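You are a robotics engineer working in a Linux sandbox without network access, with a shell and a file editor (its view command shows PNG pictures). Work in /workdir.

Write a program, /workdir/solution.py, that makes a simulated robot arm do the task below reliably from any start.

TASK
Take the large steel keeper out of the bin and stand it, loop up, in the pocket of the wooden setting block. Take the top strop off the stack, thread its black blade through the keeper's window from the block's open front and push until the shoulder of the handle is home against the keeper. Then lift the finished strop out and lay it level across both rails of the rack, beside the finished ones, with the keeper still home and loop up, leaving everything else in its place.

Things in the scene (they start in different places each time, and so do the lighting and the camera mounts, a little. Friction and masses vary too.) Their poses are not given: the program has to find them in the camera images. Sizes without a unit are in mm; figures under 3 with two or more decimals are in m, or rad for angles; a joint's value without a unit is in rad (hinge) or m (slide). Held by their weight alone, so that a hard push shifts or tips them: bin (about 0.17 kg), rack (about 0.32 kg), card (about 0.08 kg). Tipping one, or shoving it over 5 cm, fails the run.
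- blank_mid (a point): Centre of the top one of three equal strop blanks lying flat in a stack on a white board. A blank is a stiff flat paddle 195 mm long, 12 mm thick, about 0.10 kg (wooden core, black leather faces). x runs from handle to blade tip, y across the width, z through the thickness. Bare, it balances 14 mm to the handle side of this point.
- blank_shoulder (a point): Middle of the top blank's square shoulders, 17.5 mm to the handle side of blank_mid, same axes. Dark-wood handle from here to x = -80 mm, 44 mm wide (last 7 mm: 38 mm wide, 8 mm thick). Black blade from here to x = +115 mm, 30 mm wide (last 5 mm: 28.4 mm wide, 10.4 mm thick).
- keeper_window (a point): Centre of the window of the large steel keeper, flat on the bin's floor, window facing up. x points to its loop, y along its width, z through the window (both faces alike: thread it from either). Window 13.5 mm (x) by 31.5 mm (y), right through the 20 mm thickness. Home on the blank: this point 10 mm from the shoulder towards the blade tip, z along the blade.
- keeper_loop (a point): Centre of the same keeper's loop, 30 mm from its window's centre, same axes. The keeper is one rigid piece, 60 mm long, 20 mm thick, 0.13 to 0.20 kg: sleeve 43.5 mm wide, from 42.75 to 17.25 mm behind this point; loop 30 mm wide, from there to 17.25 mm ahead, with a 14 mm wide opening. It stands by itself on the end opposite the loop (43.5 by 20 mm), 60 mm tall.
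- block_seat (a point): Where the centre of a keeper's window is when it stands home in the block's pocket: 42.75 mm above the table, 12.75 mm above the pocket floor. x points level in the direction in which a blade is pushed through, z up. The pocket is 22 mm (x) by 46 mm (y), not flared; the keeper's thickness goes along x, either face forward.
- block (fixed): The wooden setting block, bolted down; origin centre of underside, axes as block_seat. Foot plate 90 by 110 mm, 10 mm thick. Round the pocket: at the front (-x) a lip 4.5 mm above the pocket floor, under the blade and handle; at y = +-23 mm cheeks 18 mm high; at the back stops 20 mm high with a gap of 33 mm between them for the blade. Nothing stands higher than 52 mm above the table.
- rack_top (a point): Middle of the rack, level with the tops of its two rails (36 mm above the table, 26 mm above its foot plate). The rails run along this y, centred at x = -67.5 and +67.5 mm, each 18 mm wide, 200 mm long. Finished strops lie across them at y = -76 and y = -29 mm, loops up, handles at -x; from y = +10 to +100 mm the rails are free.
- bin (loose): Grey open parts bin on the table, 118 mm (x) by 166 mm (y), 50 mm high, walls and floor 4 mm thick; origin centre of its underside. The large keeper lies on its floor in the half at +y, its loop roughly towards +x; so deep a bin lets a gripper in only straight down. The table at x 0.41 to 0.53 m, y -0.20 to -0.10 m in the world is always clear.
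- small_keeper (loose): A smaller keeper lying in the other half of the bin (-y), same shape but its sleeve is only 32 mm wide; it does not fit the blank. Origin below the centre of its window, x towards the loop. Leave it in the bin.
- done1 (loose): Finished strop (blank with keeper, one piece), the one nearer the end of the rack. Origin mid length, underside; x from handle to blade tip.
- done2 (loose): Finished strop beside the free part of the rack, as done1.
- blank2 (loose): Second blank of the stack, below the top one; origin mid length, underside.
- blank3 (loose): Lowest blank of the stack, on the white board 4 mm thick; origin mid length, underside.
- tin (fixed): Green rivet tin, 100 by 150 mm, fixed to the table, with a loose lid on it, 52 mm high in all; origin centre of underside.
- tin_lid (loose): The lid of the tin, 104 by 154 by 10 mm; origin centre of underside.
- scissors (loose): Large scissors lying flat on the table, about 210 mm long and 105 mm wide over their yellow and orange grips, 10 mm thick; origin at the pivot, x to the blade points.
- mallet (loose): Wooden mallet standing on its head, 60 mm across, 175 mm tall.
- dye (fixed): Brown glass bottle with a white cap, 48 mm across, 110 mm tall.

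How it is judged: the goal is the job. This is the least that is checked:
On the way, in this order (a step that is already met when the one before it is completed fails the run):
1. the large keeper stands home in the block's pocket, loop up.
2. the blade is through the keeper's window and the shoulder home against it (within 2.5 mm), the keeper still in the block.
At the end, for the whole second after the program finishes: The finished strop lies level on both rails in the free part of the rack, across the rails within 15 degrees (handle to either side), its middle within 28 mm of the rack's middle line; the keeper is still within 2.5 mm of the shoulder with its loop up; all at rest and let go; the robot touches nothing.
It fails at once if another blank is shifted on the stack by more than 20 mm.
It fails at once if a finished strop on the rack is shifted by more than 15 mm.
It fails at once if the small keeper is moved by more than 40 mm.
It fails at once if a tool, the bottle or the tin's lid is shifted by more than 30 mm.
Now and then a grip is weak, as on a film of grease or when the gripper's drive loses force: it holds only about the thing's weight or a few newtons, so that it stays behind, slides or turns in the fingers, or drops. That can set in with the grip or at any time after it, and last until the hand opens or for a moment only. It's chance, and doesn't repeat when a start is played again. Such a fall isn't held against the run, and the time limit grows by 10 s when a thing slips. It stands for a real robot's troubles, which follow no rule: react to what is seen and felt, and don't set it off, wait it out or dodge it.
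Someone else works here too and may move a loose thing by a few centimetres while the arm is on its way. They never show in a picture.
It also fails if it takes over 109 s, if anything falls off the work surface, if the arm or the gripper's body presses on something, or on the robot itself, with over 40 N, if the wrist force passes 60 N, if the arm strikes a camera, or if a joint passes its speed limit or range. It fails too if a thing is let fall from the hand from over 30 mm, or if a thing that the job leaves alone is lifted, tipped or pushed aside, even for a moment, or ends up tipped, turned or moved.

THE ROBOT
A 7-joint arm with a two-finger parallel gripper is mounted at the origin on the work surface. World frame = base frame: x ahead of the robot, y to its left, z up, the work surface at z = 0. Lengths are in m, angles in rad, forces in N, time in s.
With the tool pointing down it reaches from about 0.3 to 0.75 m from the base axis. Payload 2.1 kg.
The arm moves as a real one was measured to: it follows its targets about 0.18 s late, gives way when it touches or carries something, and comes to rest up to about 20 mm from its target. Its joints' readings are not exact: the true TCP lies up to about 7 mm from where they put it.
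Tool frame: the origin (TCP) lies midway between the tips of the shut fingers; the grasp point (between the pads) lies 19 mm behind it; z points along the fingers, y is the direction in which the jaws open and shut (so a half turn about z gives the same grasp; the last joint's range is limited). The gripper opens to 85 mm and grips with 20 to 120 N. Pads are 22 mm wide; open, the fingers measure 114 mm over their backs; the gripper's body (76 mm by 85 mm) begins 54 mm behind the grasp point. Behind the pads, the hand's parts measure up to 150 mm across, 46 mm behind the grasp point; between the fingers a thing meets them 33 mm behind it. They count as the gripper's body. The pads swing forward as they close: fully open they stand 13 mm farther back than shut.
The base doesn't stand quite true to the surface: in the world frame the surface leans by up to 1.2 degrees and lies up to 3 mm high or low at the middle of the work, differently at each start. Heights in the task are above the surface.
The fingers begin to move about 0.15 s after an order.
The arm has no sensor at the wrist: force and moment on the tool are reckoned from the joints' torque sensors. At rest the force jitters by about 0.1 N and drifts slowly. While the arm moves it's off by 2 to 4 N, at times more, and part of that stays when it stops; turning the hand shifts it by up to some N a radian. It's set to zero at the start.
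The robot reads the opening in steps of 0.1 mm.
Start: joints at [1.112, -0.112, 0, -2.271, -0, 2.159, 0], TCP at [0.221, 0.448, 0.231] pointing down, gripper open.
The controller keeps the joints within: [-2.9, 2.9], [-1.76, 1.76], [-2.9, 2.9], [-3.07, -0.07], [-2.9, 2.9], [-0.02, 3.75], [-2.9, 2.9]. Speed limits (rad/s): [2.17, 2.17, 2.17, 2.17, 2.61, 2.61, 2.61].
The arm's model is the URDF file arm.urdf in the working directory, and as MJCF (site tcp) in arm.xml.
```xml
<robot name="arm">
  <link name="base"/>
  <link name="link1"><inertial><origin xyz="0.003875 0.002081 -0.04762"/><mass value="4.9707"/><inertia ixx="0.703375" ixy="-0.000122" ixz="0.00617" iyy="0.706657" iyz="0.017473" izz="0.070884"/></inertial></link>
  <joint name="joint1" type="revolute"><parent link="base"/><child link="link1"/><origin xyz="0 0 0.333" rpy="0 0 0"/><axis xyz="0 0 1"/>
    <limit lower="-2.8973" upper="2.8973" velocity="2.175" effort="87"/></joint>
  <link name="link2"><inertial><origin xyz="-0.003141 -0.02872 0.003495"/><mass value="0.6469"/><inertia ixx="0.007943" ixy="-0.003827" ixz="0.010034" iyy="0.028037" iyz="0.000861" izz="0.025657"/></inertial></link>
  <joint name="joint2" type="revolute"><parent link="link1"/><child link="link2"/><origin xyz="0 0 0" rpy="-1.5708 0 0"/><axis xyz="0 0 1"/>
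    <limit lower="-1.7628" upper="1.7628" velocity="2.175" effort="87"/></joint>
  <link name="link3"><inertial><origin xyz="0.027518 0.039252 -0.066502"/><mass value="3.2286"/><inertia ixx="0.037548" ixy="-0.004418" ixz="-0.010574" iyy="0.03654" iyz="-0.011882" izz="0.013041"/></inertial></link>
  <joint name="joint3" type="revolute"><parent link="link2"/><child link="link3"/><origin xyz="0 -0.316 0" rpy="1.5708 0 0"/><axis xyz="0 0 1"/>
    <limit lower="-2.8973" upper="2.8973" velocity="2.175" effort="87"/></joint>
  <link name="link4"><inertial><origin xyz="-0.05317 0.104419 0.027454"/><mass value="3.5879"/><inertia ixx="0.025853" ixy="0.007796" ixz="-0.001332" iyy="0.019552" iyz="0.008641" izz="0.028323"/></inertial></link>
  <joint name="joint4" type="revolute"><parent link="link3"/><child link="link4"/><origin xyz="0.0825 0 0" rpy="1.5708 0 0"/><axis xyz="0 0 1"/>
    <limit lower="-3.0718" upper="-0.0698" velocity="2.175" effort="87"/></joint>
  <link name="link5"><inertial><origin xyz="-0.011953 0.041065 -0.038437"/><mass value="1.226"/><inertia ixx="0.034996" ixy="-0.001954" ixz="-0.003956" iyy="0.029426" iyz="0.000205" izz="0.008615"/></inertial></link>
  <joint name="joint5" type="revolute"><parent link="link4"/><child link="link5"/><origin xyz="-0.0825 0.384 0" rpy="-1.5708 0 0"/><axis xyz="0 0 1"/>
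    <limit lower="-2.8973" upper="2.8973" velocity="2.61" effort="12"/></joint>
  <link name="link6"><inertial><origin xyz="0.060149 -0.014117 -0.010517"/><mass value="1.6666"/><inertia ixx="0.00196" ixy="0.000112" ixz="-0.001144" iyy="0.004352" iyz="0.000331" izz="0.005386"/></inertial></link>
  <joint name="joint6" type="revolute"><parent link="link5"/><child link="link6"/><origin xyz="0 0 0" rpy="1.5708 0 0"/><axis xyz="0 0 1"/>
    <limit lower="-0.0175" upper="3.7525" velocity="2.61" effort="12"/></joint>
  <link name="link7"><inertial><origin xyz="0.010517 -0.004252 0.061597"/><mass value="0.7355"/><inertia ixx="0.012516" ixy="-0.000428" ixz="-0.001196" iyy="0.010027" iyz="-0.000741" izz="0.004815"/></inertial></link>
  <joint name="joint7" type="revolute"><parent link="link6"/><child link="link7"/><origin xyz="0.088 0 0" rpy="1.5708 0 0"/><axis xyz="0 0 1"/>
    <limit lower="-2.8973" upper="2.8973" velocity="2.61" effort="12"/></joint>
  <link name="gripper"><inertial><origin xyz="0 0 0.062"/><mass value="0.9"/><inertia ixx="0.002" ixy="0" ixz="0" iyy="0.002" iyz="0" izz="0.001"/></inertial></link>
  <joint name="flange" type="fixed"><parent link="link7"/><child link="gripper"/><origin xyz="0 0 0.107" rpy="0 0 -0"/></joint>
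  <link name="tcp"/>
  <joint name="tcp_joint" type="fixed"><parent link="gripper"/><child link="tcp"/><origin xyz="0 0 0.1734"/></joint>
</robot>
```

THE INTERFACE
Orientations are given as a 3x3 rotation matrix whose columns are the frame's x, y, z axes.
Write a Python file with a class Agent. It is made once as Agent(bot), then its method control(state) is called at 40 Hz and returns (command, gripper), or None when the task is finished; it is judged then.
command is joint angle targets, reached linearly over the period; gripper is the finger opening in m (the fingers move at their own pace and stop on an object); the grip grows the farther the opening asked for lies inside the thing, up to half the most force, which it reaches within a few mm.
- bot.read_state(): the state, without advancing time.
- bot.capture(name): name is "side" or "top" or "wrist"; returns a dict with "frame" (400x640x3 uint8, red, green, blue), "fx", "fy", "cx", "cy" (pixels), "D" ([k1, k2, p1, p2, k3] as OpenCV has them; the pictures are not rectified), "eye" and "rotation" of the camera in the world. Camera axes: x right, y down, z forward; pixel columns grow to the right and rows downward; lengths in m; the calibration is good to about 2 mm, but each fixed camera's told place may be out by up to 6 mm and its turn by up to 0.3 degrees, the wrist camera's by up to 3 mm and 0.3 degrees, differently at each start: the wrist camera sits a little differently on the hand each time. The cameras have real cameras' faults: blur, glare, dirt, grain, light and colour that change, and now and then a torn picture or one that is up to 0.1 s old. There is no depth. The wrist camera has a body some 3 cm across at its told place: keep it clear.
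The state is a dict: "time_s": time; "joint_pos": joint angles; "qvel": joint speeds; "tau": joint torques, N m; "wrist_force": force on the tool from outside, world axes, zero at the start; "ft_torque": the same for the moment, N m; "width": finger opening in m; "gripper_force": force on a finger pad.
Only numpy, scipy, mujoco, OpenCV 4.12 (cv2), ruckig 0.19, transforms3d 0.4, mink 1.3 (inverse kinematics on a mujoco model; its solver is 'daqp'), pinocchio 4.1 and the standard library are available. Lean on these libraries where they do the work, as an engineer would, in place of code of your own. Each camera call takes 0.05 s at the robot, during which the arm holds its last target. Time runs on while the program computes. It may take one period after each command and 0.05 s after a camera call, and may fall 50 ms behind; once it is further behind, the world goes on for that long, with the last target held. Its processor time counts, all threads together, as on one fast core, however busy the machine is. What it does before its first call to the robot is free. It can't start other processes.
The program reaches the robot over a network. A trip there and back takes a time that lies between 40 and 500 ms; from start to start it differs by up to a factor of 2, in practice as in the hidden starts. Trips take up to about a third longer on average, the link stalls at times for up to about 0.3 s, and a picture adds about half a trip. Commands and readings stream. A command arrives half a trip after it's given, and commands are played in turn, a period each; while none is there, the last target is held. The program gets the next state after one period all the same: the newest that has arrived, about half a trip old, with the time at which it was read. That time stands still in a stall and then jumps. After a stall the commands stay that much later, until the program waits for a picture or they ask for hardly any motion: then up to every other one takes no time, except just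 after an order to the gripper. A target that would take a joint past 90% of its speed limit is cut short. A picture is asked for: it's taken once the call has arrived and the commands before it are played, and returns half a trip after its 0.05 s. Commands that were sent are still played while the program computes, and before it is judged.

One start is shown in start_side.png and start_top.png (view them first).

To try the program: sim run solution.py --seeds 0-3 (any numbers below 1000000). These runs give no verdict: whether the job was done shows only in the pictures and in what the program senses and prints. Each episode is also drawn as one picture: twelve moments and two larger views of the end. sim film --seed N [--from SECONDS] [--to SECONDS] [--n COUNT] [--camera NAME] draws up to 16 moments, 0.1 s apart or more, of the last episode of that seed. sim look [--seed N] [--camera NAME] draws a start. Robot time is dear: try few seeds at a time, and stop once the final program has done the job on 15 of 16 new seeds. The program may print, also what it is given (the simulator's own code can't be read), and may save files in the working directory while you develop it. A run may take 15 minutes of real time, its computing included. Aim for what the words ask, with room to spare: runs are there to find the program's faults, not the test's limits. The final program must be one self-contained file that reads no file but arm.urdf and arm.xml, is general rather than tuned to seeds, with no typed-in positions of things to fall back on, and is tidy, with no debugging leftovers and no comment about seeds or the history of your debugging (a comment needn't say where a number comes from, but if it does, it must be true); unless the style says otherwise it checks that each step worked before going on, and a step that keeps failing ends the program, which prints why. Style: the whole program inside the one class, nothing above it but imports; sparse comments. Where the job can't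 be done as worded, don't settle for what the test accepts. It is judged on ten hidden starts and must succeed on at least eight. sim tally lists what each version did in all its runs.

View /workdir/start_side.png

View /workdir/start_top.png

```bash
cd /workdir; ls -la; cat arm.xml; sim --help; sim run --help; sim film --help; sim look --help; nproc; free -g
```

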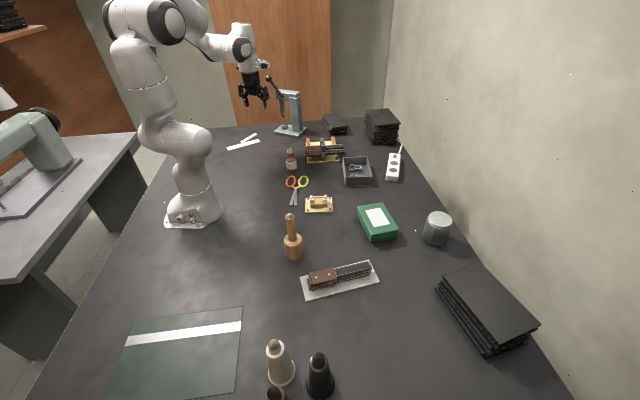

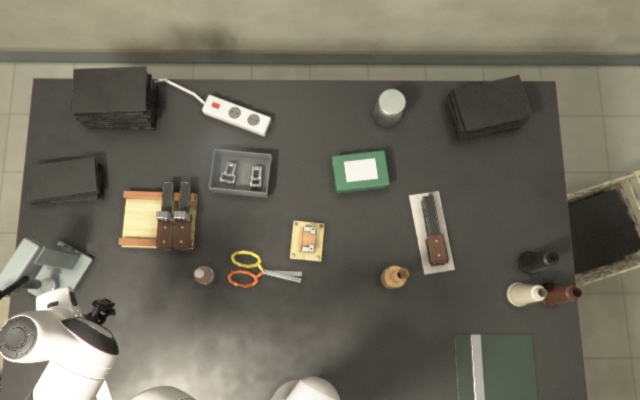

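```text
total 568
drwxr-xr-x  3 agent agent   4096 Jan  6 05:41 .
drwxr-xr-x 23 root  root    4096 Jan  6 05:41 ..
-rw-r--r--  1 agent agent   3563 Jan  1  1970 arm.urdf
-rw-r--r--  1 agent agent   2535 Jan  1  1970 arm.xml
drwxr-xr-x  2 agent agent   4096 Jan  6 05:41 pics
-rw-r--r--  1 agent agent 261772 Jan  1  1970 start_side.png
-rw-r--r--  1 agent agent 297264 Jan  1  1970 start_top.png
<mujoco model="arm">
  <compiler angle="radian" eulerseq="XYZ"/>
  <worldbody>
    <body name="link1" pos="0 0 0.333" euler="0 0 0">
      <joint name="joint1" axis="0 0 1" range="-2.8973 2.8973" armature="0.0347"/>
      <inertial pos="0.003875 0.002081 -0.04762" mass="4.9707" fullinertia="0.703375 0.706657 0.070884 -0.000122 0.00617 0.017473"/>
      <body name="link2" pos="0 0 0" euler="-1.5708 0 0">
        <joint name="joint2" axis="0 0 1" range="-1.7628 1.7628" armature="0.0878"/>
        <inertial pos="-0.003141 -0.02872 0.003495" mass="0.6469" fullinertia="0.007943 0.028037 0.025657 -0.003827 0.010034 0.000861"/>
        <body name="link3" pos="0 -0.316 0" euler="1.5708 0 0">
          <joint name="joint3" axis="0 0 1" range="-2.8973 2.8973" armature="0.0958"/>
          <inertial pos="0.027518 0.039252 -0.066502" mass="3.2286" fullinertia="0.037548 0.03654 0.013041 -0.004418 -0.010574 -0.011882"/>
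          <body name="link4" pos="0.0825 0 0" euler="1.5708 0 0">
            <joint name="joint4" axis="0 0 1" range="-3.0718 -0.0698" armature="0.032"/>
            <inertial pos="-0.05317 0.104419 0.027454" mass="3.5879" fullinertia="0.025853 0.019552 0.028323 0.007796 -0.001332 0.008641"/>
            <body name="link5" pos="-0.0825 0.384 0" euler="-1.5708 0 0">
              <joint name="joint5" axis="0 0 1" range="-2.8973 2.8973" armature="0.0621"/>
              <inertial pos="-0.011953 0.041065 -0.038437" mass="1.226" fullinertia="0.034996 0.029426 0.008615 -0.001954 -0.003956 0.000205"/>
              <body name="link6" pos="0 0 0" euler="1.5708 0 0">
                <joint name="joint6" axis="0 0 1" range="-0.0175 3.7525" armature="0.0664"/>
                <inertial pos="0.060149 -0.014117 -0.010517" mass="1.6666" fullinertia="0.00196 0.004352 0.005386 0.000112 -0.001144 0.000331"/>
                <body name="link7" pos="0.088 0 0" euler="1.5708 0 0">
                  <joint name="joint7" axis="0 0 1" range="-2.8973 2.8973" armature="0.021"/>
                  <inertial pos="0.010517 -0.004252 0.061597" mass="0.7355" fullinertia="0.012516 0.010027 0.004815 -0.000428 -0.001196 -0.000741"/>
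                  <body name="gripper" pos="0 0 0.107" euler="0 0 -0">
                    <inertial pos="0 0 0.062" mass="0.9" diaginertia="0.002 0.002 0.001"/>
                    <site name="tcp" pos="0 0 0.1734"/>
                  </body>
                </body>
              </body>
            </body>
          </body>
        </body>
      </body>
    </body>
  </worldbody>
</mujoco>usage: sim [-h] {run,look,film,tally} ...

positional arguments:
  {run,look,film,tally}

options:
  -h, --help            show this help message and exit
usage: sim run [-h] [--seeds SEEDS] [--film] program

positional arguments:
  program

options:
  -h, --help     show this help message and exit
  --seeds SEEDS
  --film
usage: sim film [-h] [--seed SEED] [--from START] [--to STOP] [--n N]
                [--camera CAMERA]

options:
  -h, --help       show this help message and exit
  --seed SEED
  --from START
  --to STOP
  --n N
  --camera CAMERA
usage: sim look [-h] [--seed SEED] [--camera CAMERA]

options:
  -h, --help       show this help message and exit
  --seed SEED
  --camera CAMERA
4
               total        used        free      shared  buff/cache   available
Mem:               7           0           7           0           0           7
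Swap:              0           0           0
```

```bash
cd /workdir; for s in 1 2 3 4 5 6 7 8; do sim look --seed $s --camera top; done; sim look --seed 1 --camera wrist; ls pics; python -c "import matplotlib; print(matplotlib.__version__)"; python -V
```

```text
picture: /workdir/pics/look_1.png
picture: /workdir/pics/look_2.png
picture: /workdir/pics/look_3.png
picture: /workdir/pics/look_4.png
picture: /workdir/pics/look_5.png
picture: /workdir/pics/look_6.png
picture: /workdir/pics/look_7.png
picture: /workdir/pics/look_8.png
picture: /workdir/pics/look_9.png
look_1.png
look_2.png
look_3.png
look_4.png
look_5.png
look_6.png
look_7.png
look_8.png
look_9.png
Python 3.13.15
Traceback (most recent call last):
  File "<string>", line 1, in <module>
    import matplotlib; print(matplotlib.__version__)
    ^^^^^^^^^^^^^^^^^
ModuleNotFoundError: No module named 'matplotlib'
```

```bash
cd /workdir; python -c "
import cv2,numpy as np
im=[cv2.imread(f'pics/look_{i}.png') for i in range(1,10)]
print([i.shape for i in im])
cv2.imwrite('m.png',np.vstack([np.hstack(im[i:i+3]) for i in (0,3,6)]))"
```

View /workdir/m.png

```text
[(400, 640, 3), (400, 640, 3), (400, 640, 3), (400, 640, 3), (400, 640, 3), (400, 640, 3), (400, 640, 3), (400, 640, 3), (400, 640, 3)]
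```

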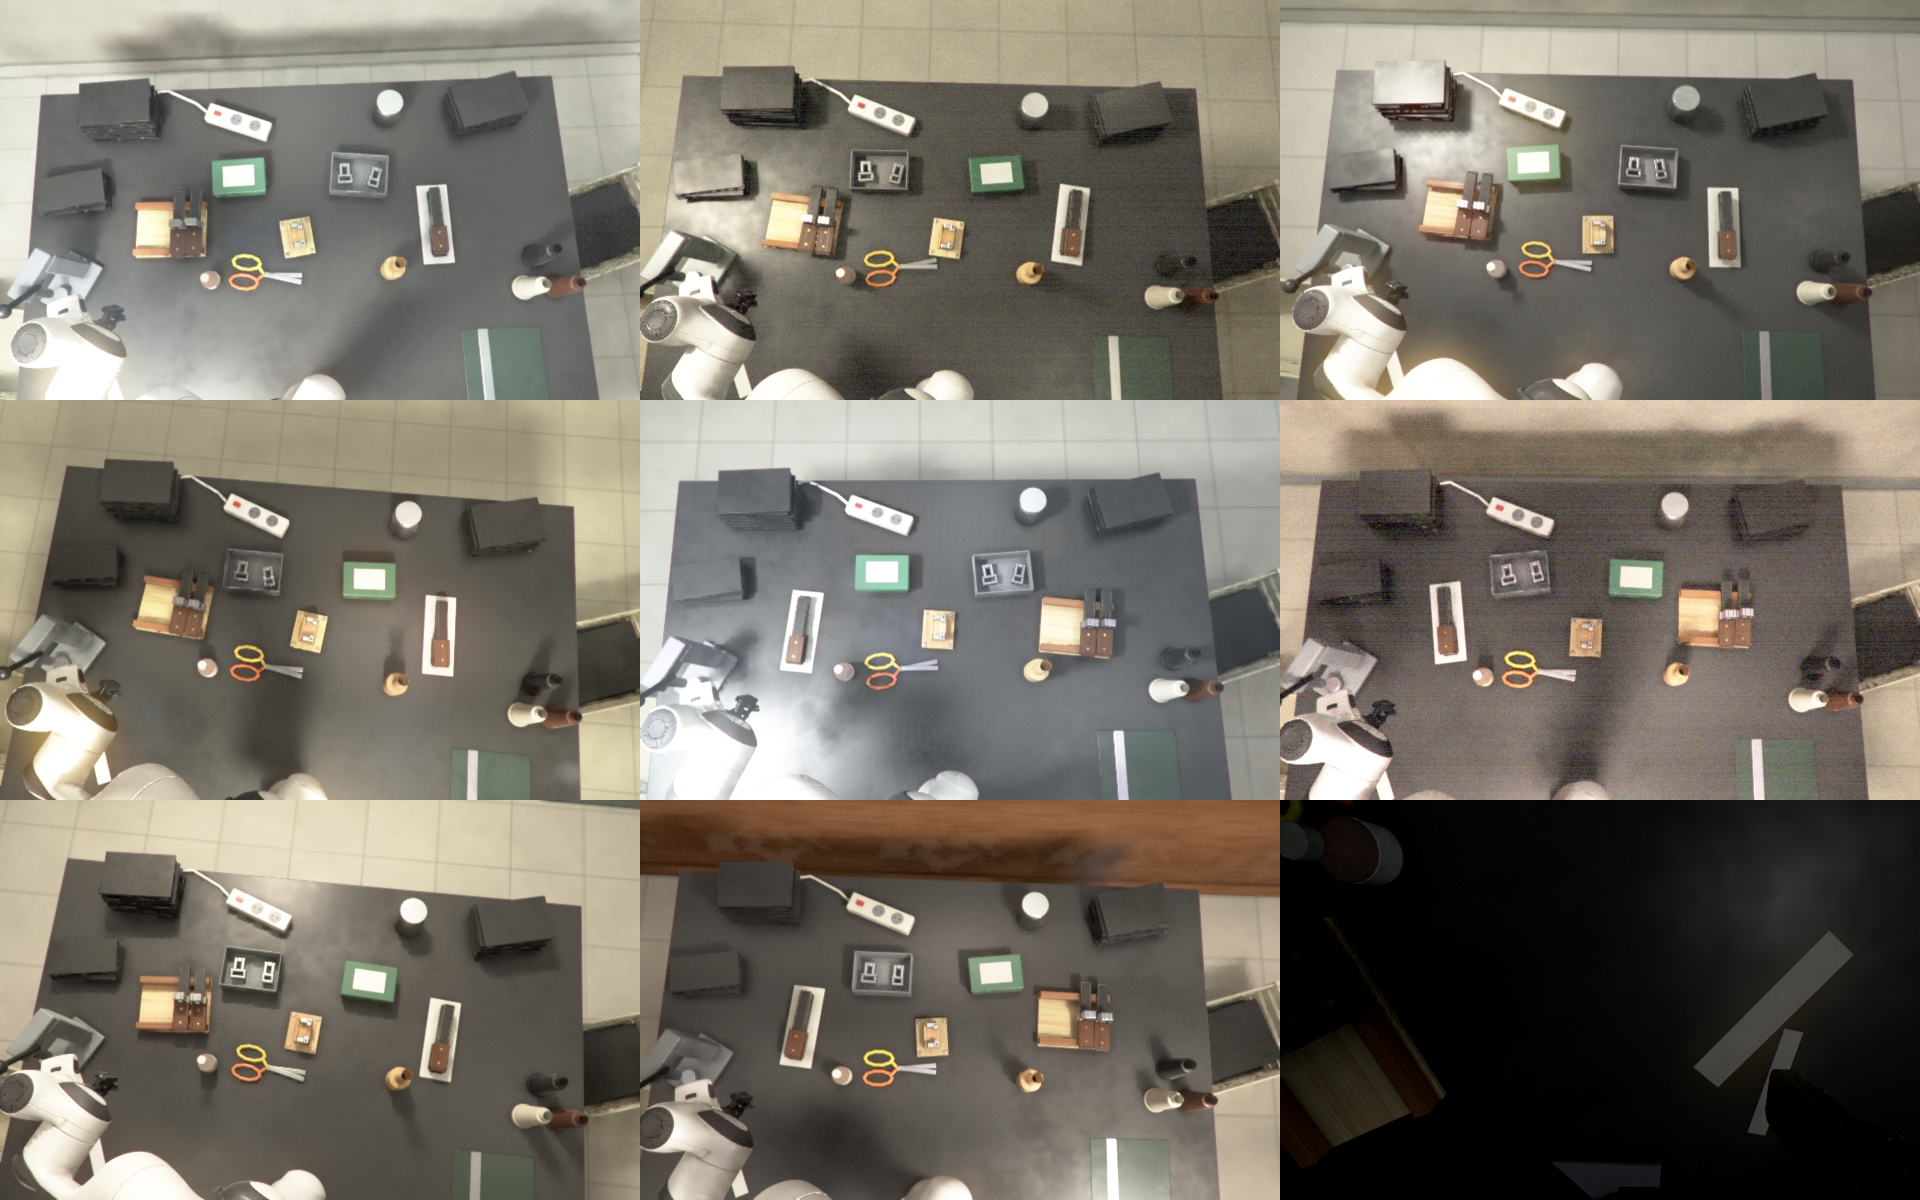

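```bash
cd /workdir; mkdir -p d; cat > e0.py <<'E'
import numpy as np, pickle, mujoco, cv2, time
class Agent:
    def __init__(s,bot):
        s.bot=bot
        np.set_printoptions(precision=4,suppress=True)
        m=mujoco.MjModel.from_xml_path('arm.xml'); d=mujoco.MjData(m)
        st=bot.read_state(); print(st)
        d.qpos[:]=st['joint_pos']; mujoco.mj_kinematics(m,d)
        p=d.site_xpos[0];R=d.site_xmat[0].reshape(3,3); print(p,R)
        o={}
        for n in ('top','side','wrist'):
            c=bot.capture(n); o[n]=c
            print(n,{k:v for k,v in c.items() if k!='frame'},bot.read_state()['time_s'])
        print(R.T@(np.array(c['eye'])-p),R.T@np.array(c['rotation']))
        pickle.dump(o,open('d/start_%d.pkl'%(time.time()*1000),'wb'))
    def control(s,st): return None
E
sim run e0.py --seeds 0-1; ls d
```

```text
seed 0: ran (2.02 s)
  peaks (forces smoothed over 0.04 s; joint_speed as a share of its limit): {'wrist_N': 0.05, 'joint_speed': 0.0}
  printed:
    {'time_s': 0.0, 'joint_pos': array([ 1.112 , -0.1058,  0.    , -2.2704, -0.    ,  2.1592,  0.    ]), 'qvel': array([-0.0007, -0.0003, -0.0003, -0.0001,  0.0004,  0.0017,  0.0001]), 'tau': array([ -0.1445, -27.3455,  -0.2598,  22.8222,   0.5713,   2.5812,
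             0.0395]), 'wrist_force': array([0., 0., 0.]), 'ft_torque': array([-0.0025, -0.0016, -0.0037]), 'gripper_force': 0.0, 'width': 0.085407}
    [0.2212 0.4479 0.2286] [[ 0.4429  0.8966 -0.0024]
     [ 0.8966 -0.4429 -0.0049]
     [-0.0055 -0.     -1.    ]]
    top {'fx': 493.22222222222223, 'fy': 493.22222222222223, 'cx': 314.9444444444444, 'cy': 219.16666666666666, 'D': array([0.0107, 0.    , 0.    , 0.    , 0.    ]), 'eye': array([ 0.2451, -0.0592,  1.4076]), 'rotation': array([[-0.0073, -0.9813,  0.1924],
           [-0.9999,  0.0091,  0.0084],
           [-0.01  , -0.1923, -0.9813]])} 0.1667
    side {'fx': 290.24444444444447, 'fy': 290.24444444444447, 'cx': 327.53333333333336, 'cy': 199.10555555555555, 'D': array([0., 0., 0., 0., 0.]), 'eye': array([ 0.4072, -0.9526,  0.7395]), 'rotation': array([[ 0.9939, -0.0618,  0.0913],
           [-0.1101, -0.5945,  0.7965],
           [ 0.0051, -0.8017, -0.5977]])} 0.4083
    wrist {'fx': 392.58, 'fy': 391.55, 'cx': 317.41, 'cy': 202.84, 'D': array([-0.0511,  0.0548, -0.    ,  0.0004, -0.0177]), 'eye': array([0.2105, 0.3773, 0.3714]), 'rotation': array([[-0.8969,  0.4261,  0.1187],
           [ 0.4423,  0.8637,  0.2418],
           [ 0.0005,  0.2694, -0.963 ]])} 0.6667
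    [-0.0688  0.0216 -0.1424] [[-0.0006  0.9615  0.2746]
     [-1.     -0.0005 -0.0006]
     [-0.0005 -0.2746  0.9615]]
seed 1: ran (2.38 s)
  peaks (forces smoothed over 0.04 s; joint_speed as a share of its limit): {'wrist_N': 0.06, 'joint_speed': 0.0}
  printed:
    {'time_s': 0.0, 'joint_pos': array([ 1.112 , -0.1058,  0.    , -2.2704,  0.    ,  2.1592, -0.    ]), 'qvel': array([-0.0006,  0.    ,  0.0013,  0.001 ,  0.0004,  0.0001,  0.0006]), 'tau': array([ -0.4072, -26.8798,  -0.5384,  22.9907,   0.5843,   2.6228,
             0.0406]), 'wrist_force': array([0., 0., 0.]), 'ft_torque': array([ 0.0037, -0.0084,  0.0025]), 'gripper_force': 0.0, 'width': 0.085407}
    [0.2212 0.4479 0.2286] [[ 0.4429  0.8966 -0.0024]
     [ 0.8966 -0.4429 -0.0049]
     [-0.0055 -0.     -1.    ]]
    top {'fx': 493.22222222222223, 'fy': 493.22222222222223, 'cx': 314.9444444444444, 'cy': 219.16666666666666, 'D': array([0.0107, 0.    , 0.    , 0.    , 0.    ]), 'eye': array([ 0.2508, -0.0314,  1.4303]), 'rotation': array([[-0.0383, -0.9824,  0.183 ],
           [-0.9992,  0.039 ,  0.0003],
           [-0.0075, -0.1829, -0.9831]])} 0.2583
    side {'fx': 290.24444444444447, 'fy': 290.24444444444447, 'cx': 327.53333333333336, 'cy': 199.10555555555555, 'D': array([0., 0., 0., 0., 0.]), 'eye': array([ 0.4191, -0.9291,  0.7637]), 'rotation': array([[ 0.9906, -0.1117,  0.0794],
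           [-0.1314, -0.6101,  0.7814],
           [-0.0389, -0.7844, -0.619 ]])} 0.6
    wrist {'fx': 392.58, 'fy': 391.55, 'cx': 317.41, 'cy': 202.84, 'D': array([-0.0511,  0.0548, -0.    ,  0.0004, -0.0177]), 'eye': array([0.2105, 0.3773, 0.3714]), 'rotation': array([[-0.8969,  0.4261,  0.1187],
           [ 0.4423,  0.8637,  0.2418],
           [ 0.0005,  0.2694, -0.963 ]])} 0.975
    [-0.0688  0.0216 -0.1424] [[-0.0006  0.9615  0.2746]
     [-1.     -0.0005 -0.0006]
     [-0.0005 -0.2746  0.9615]]
2 run
start_1799214575166.pkl
start_1799214575607.pkl
```

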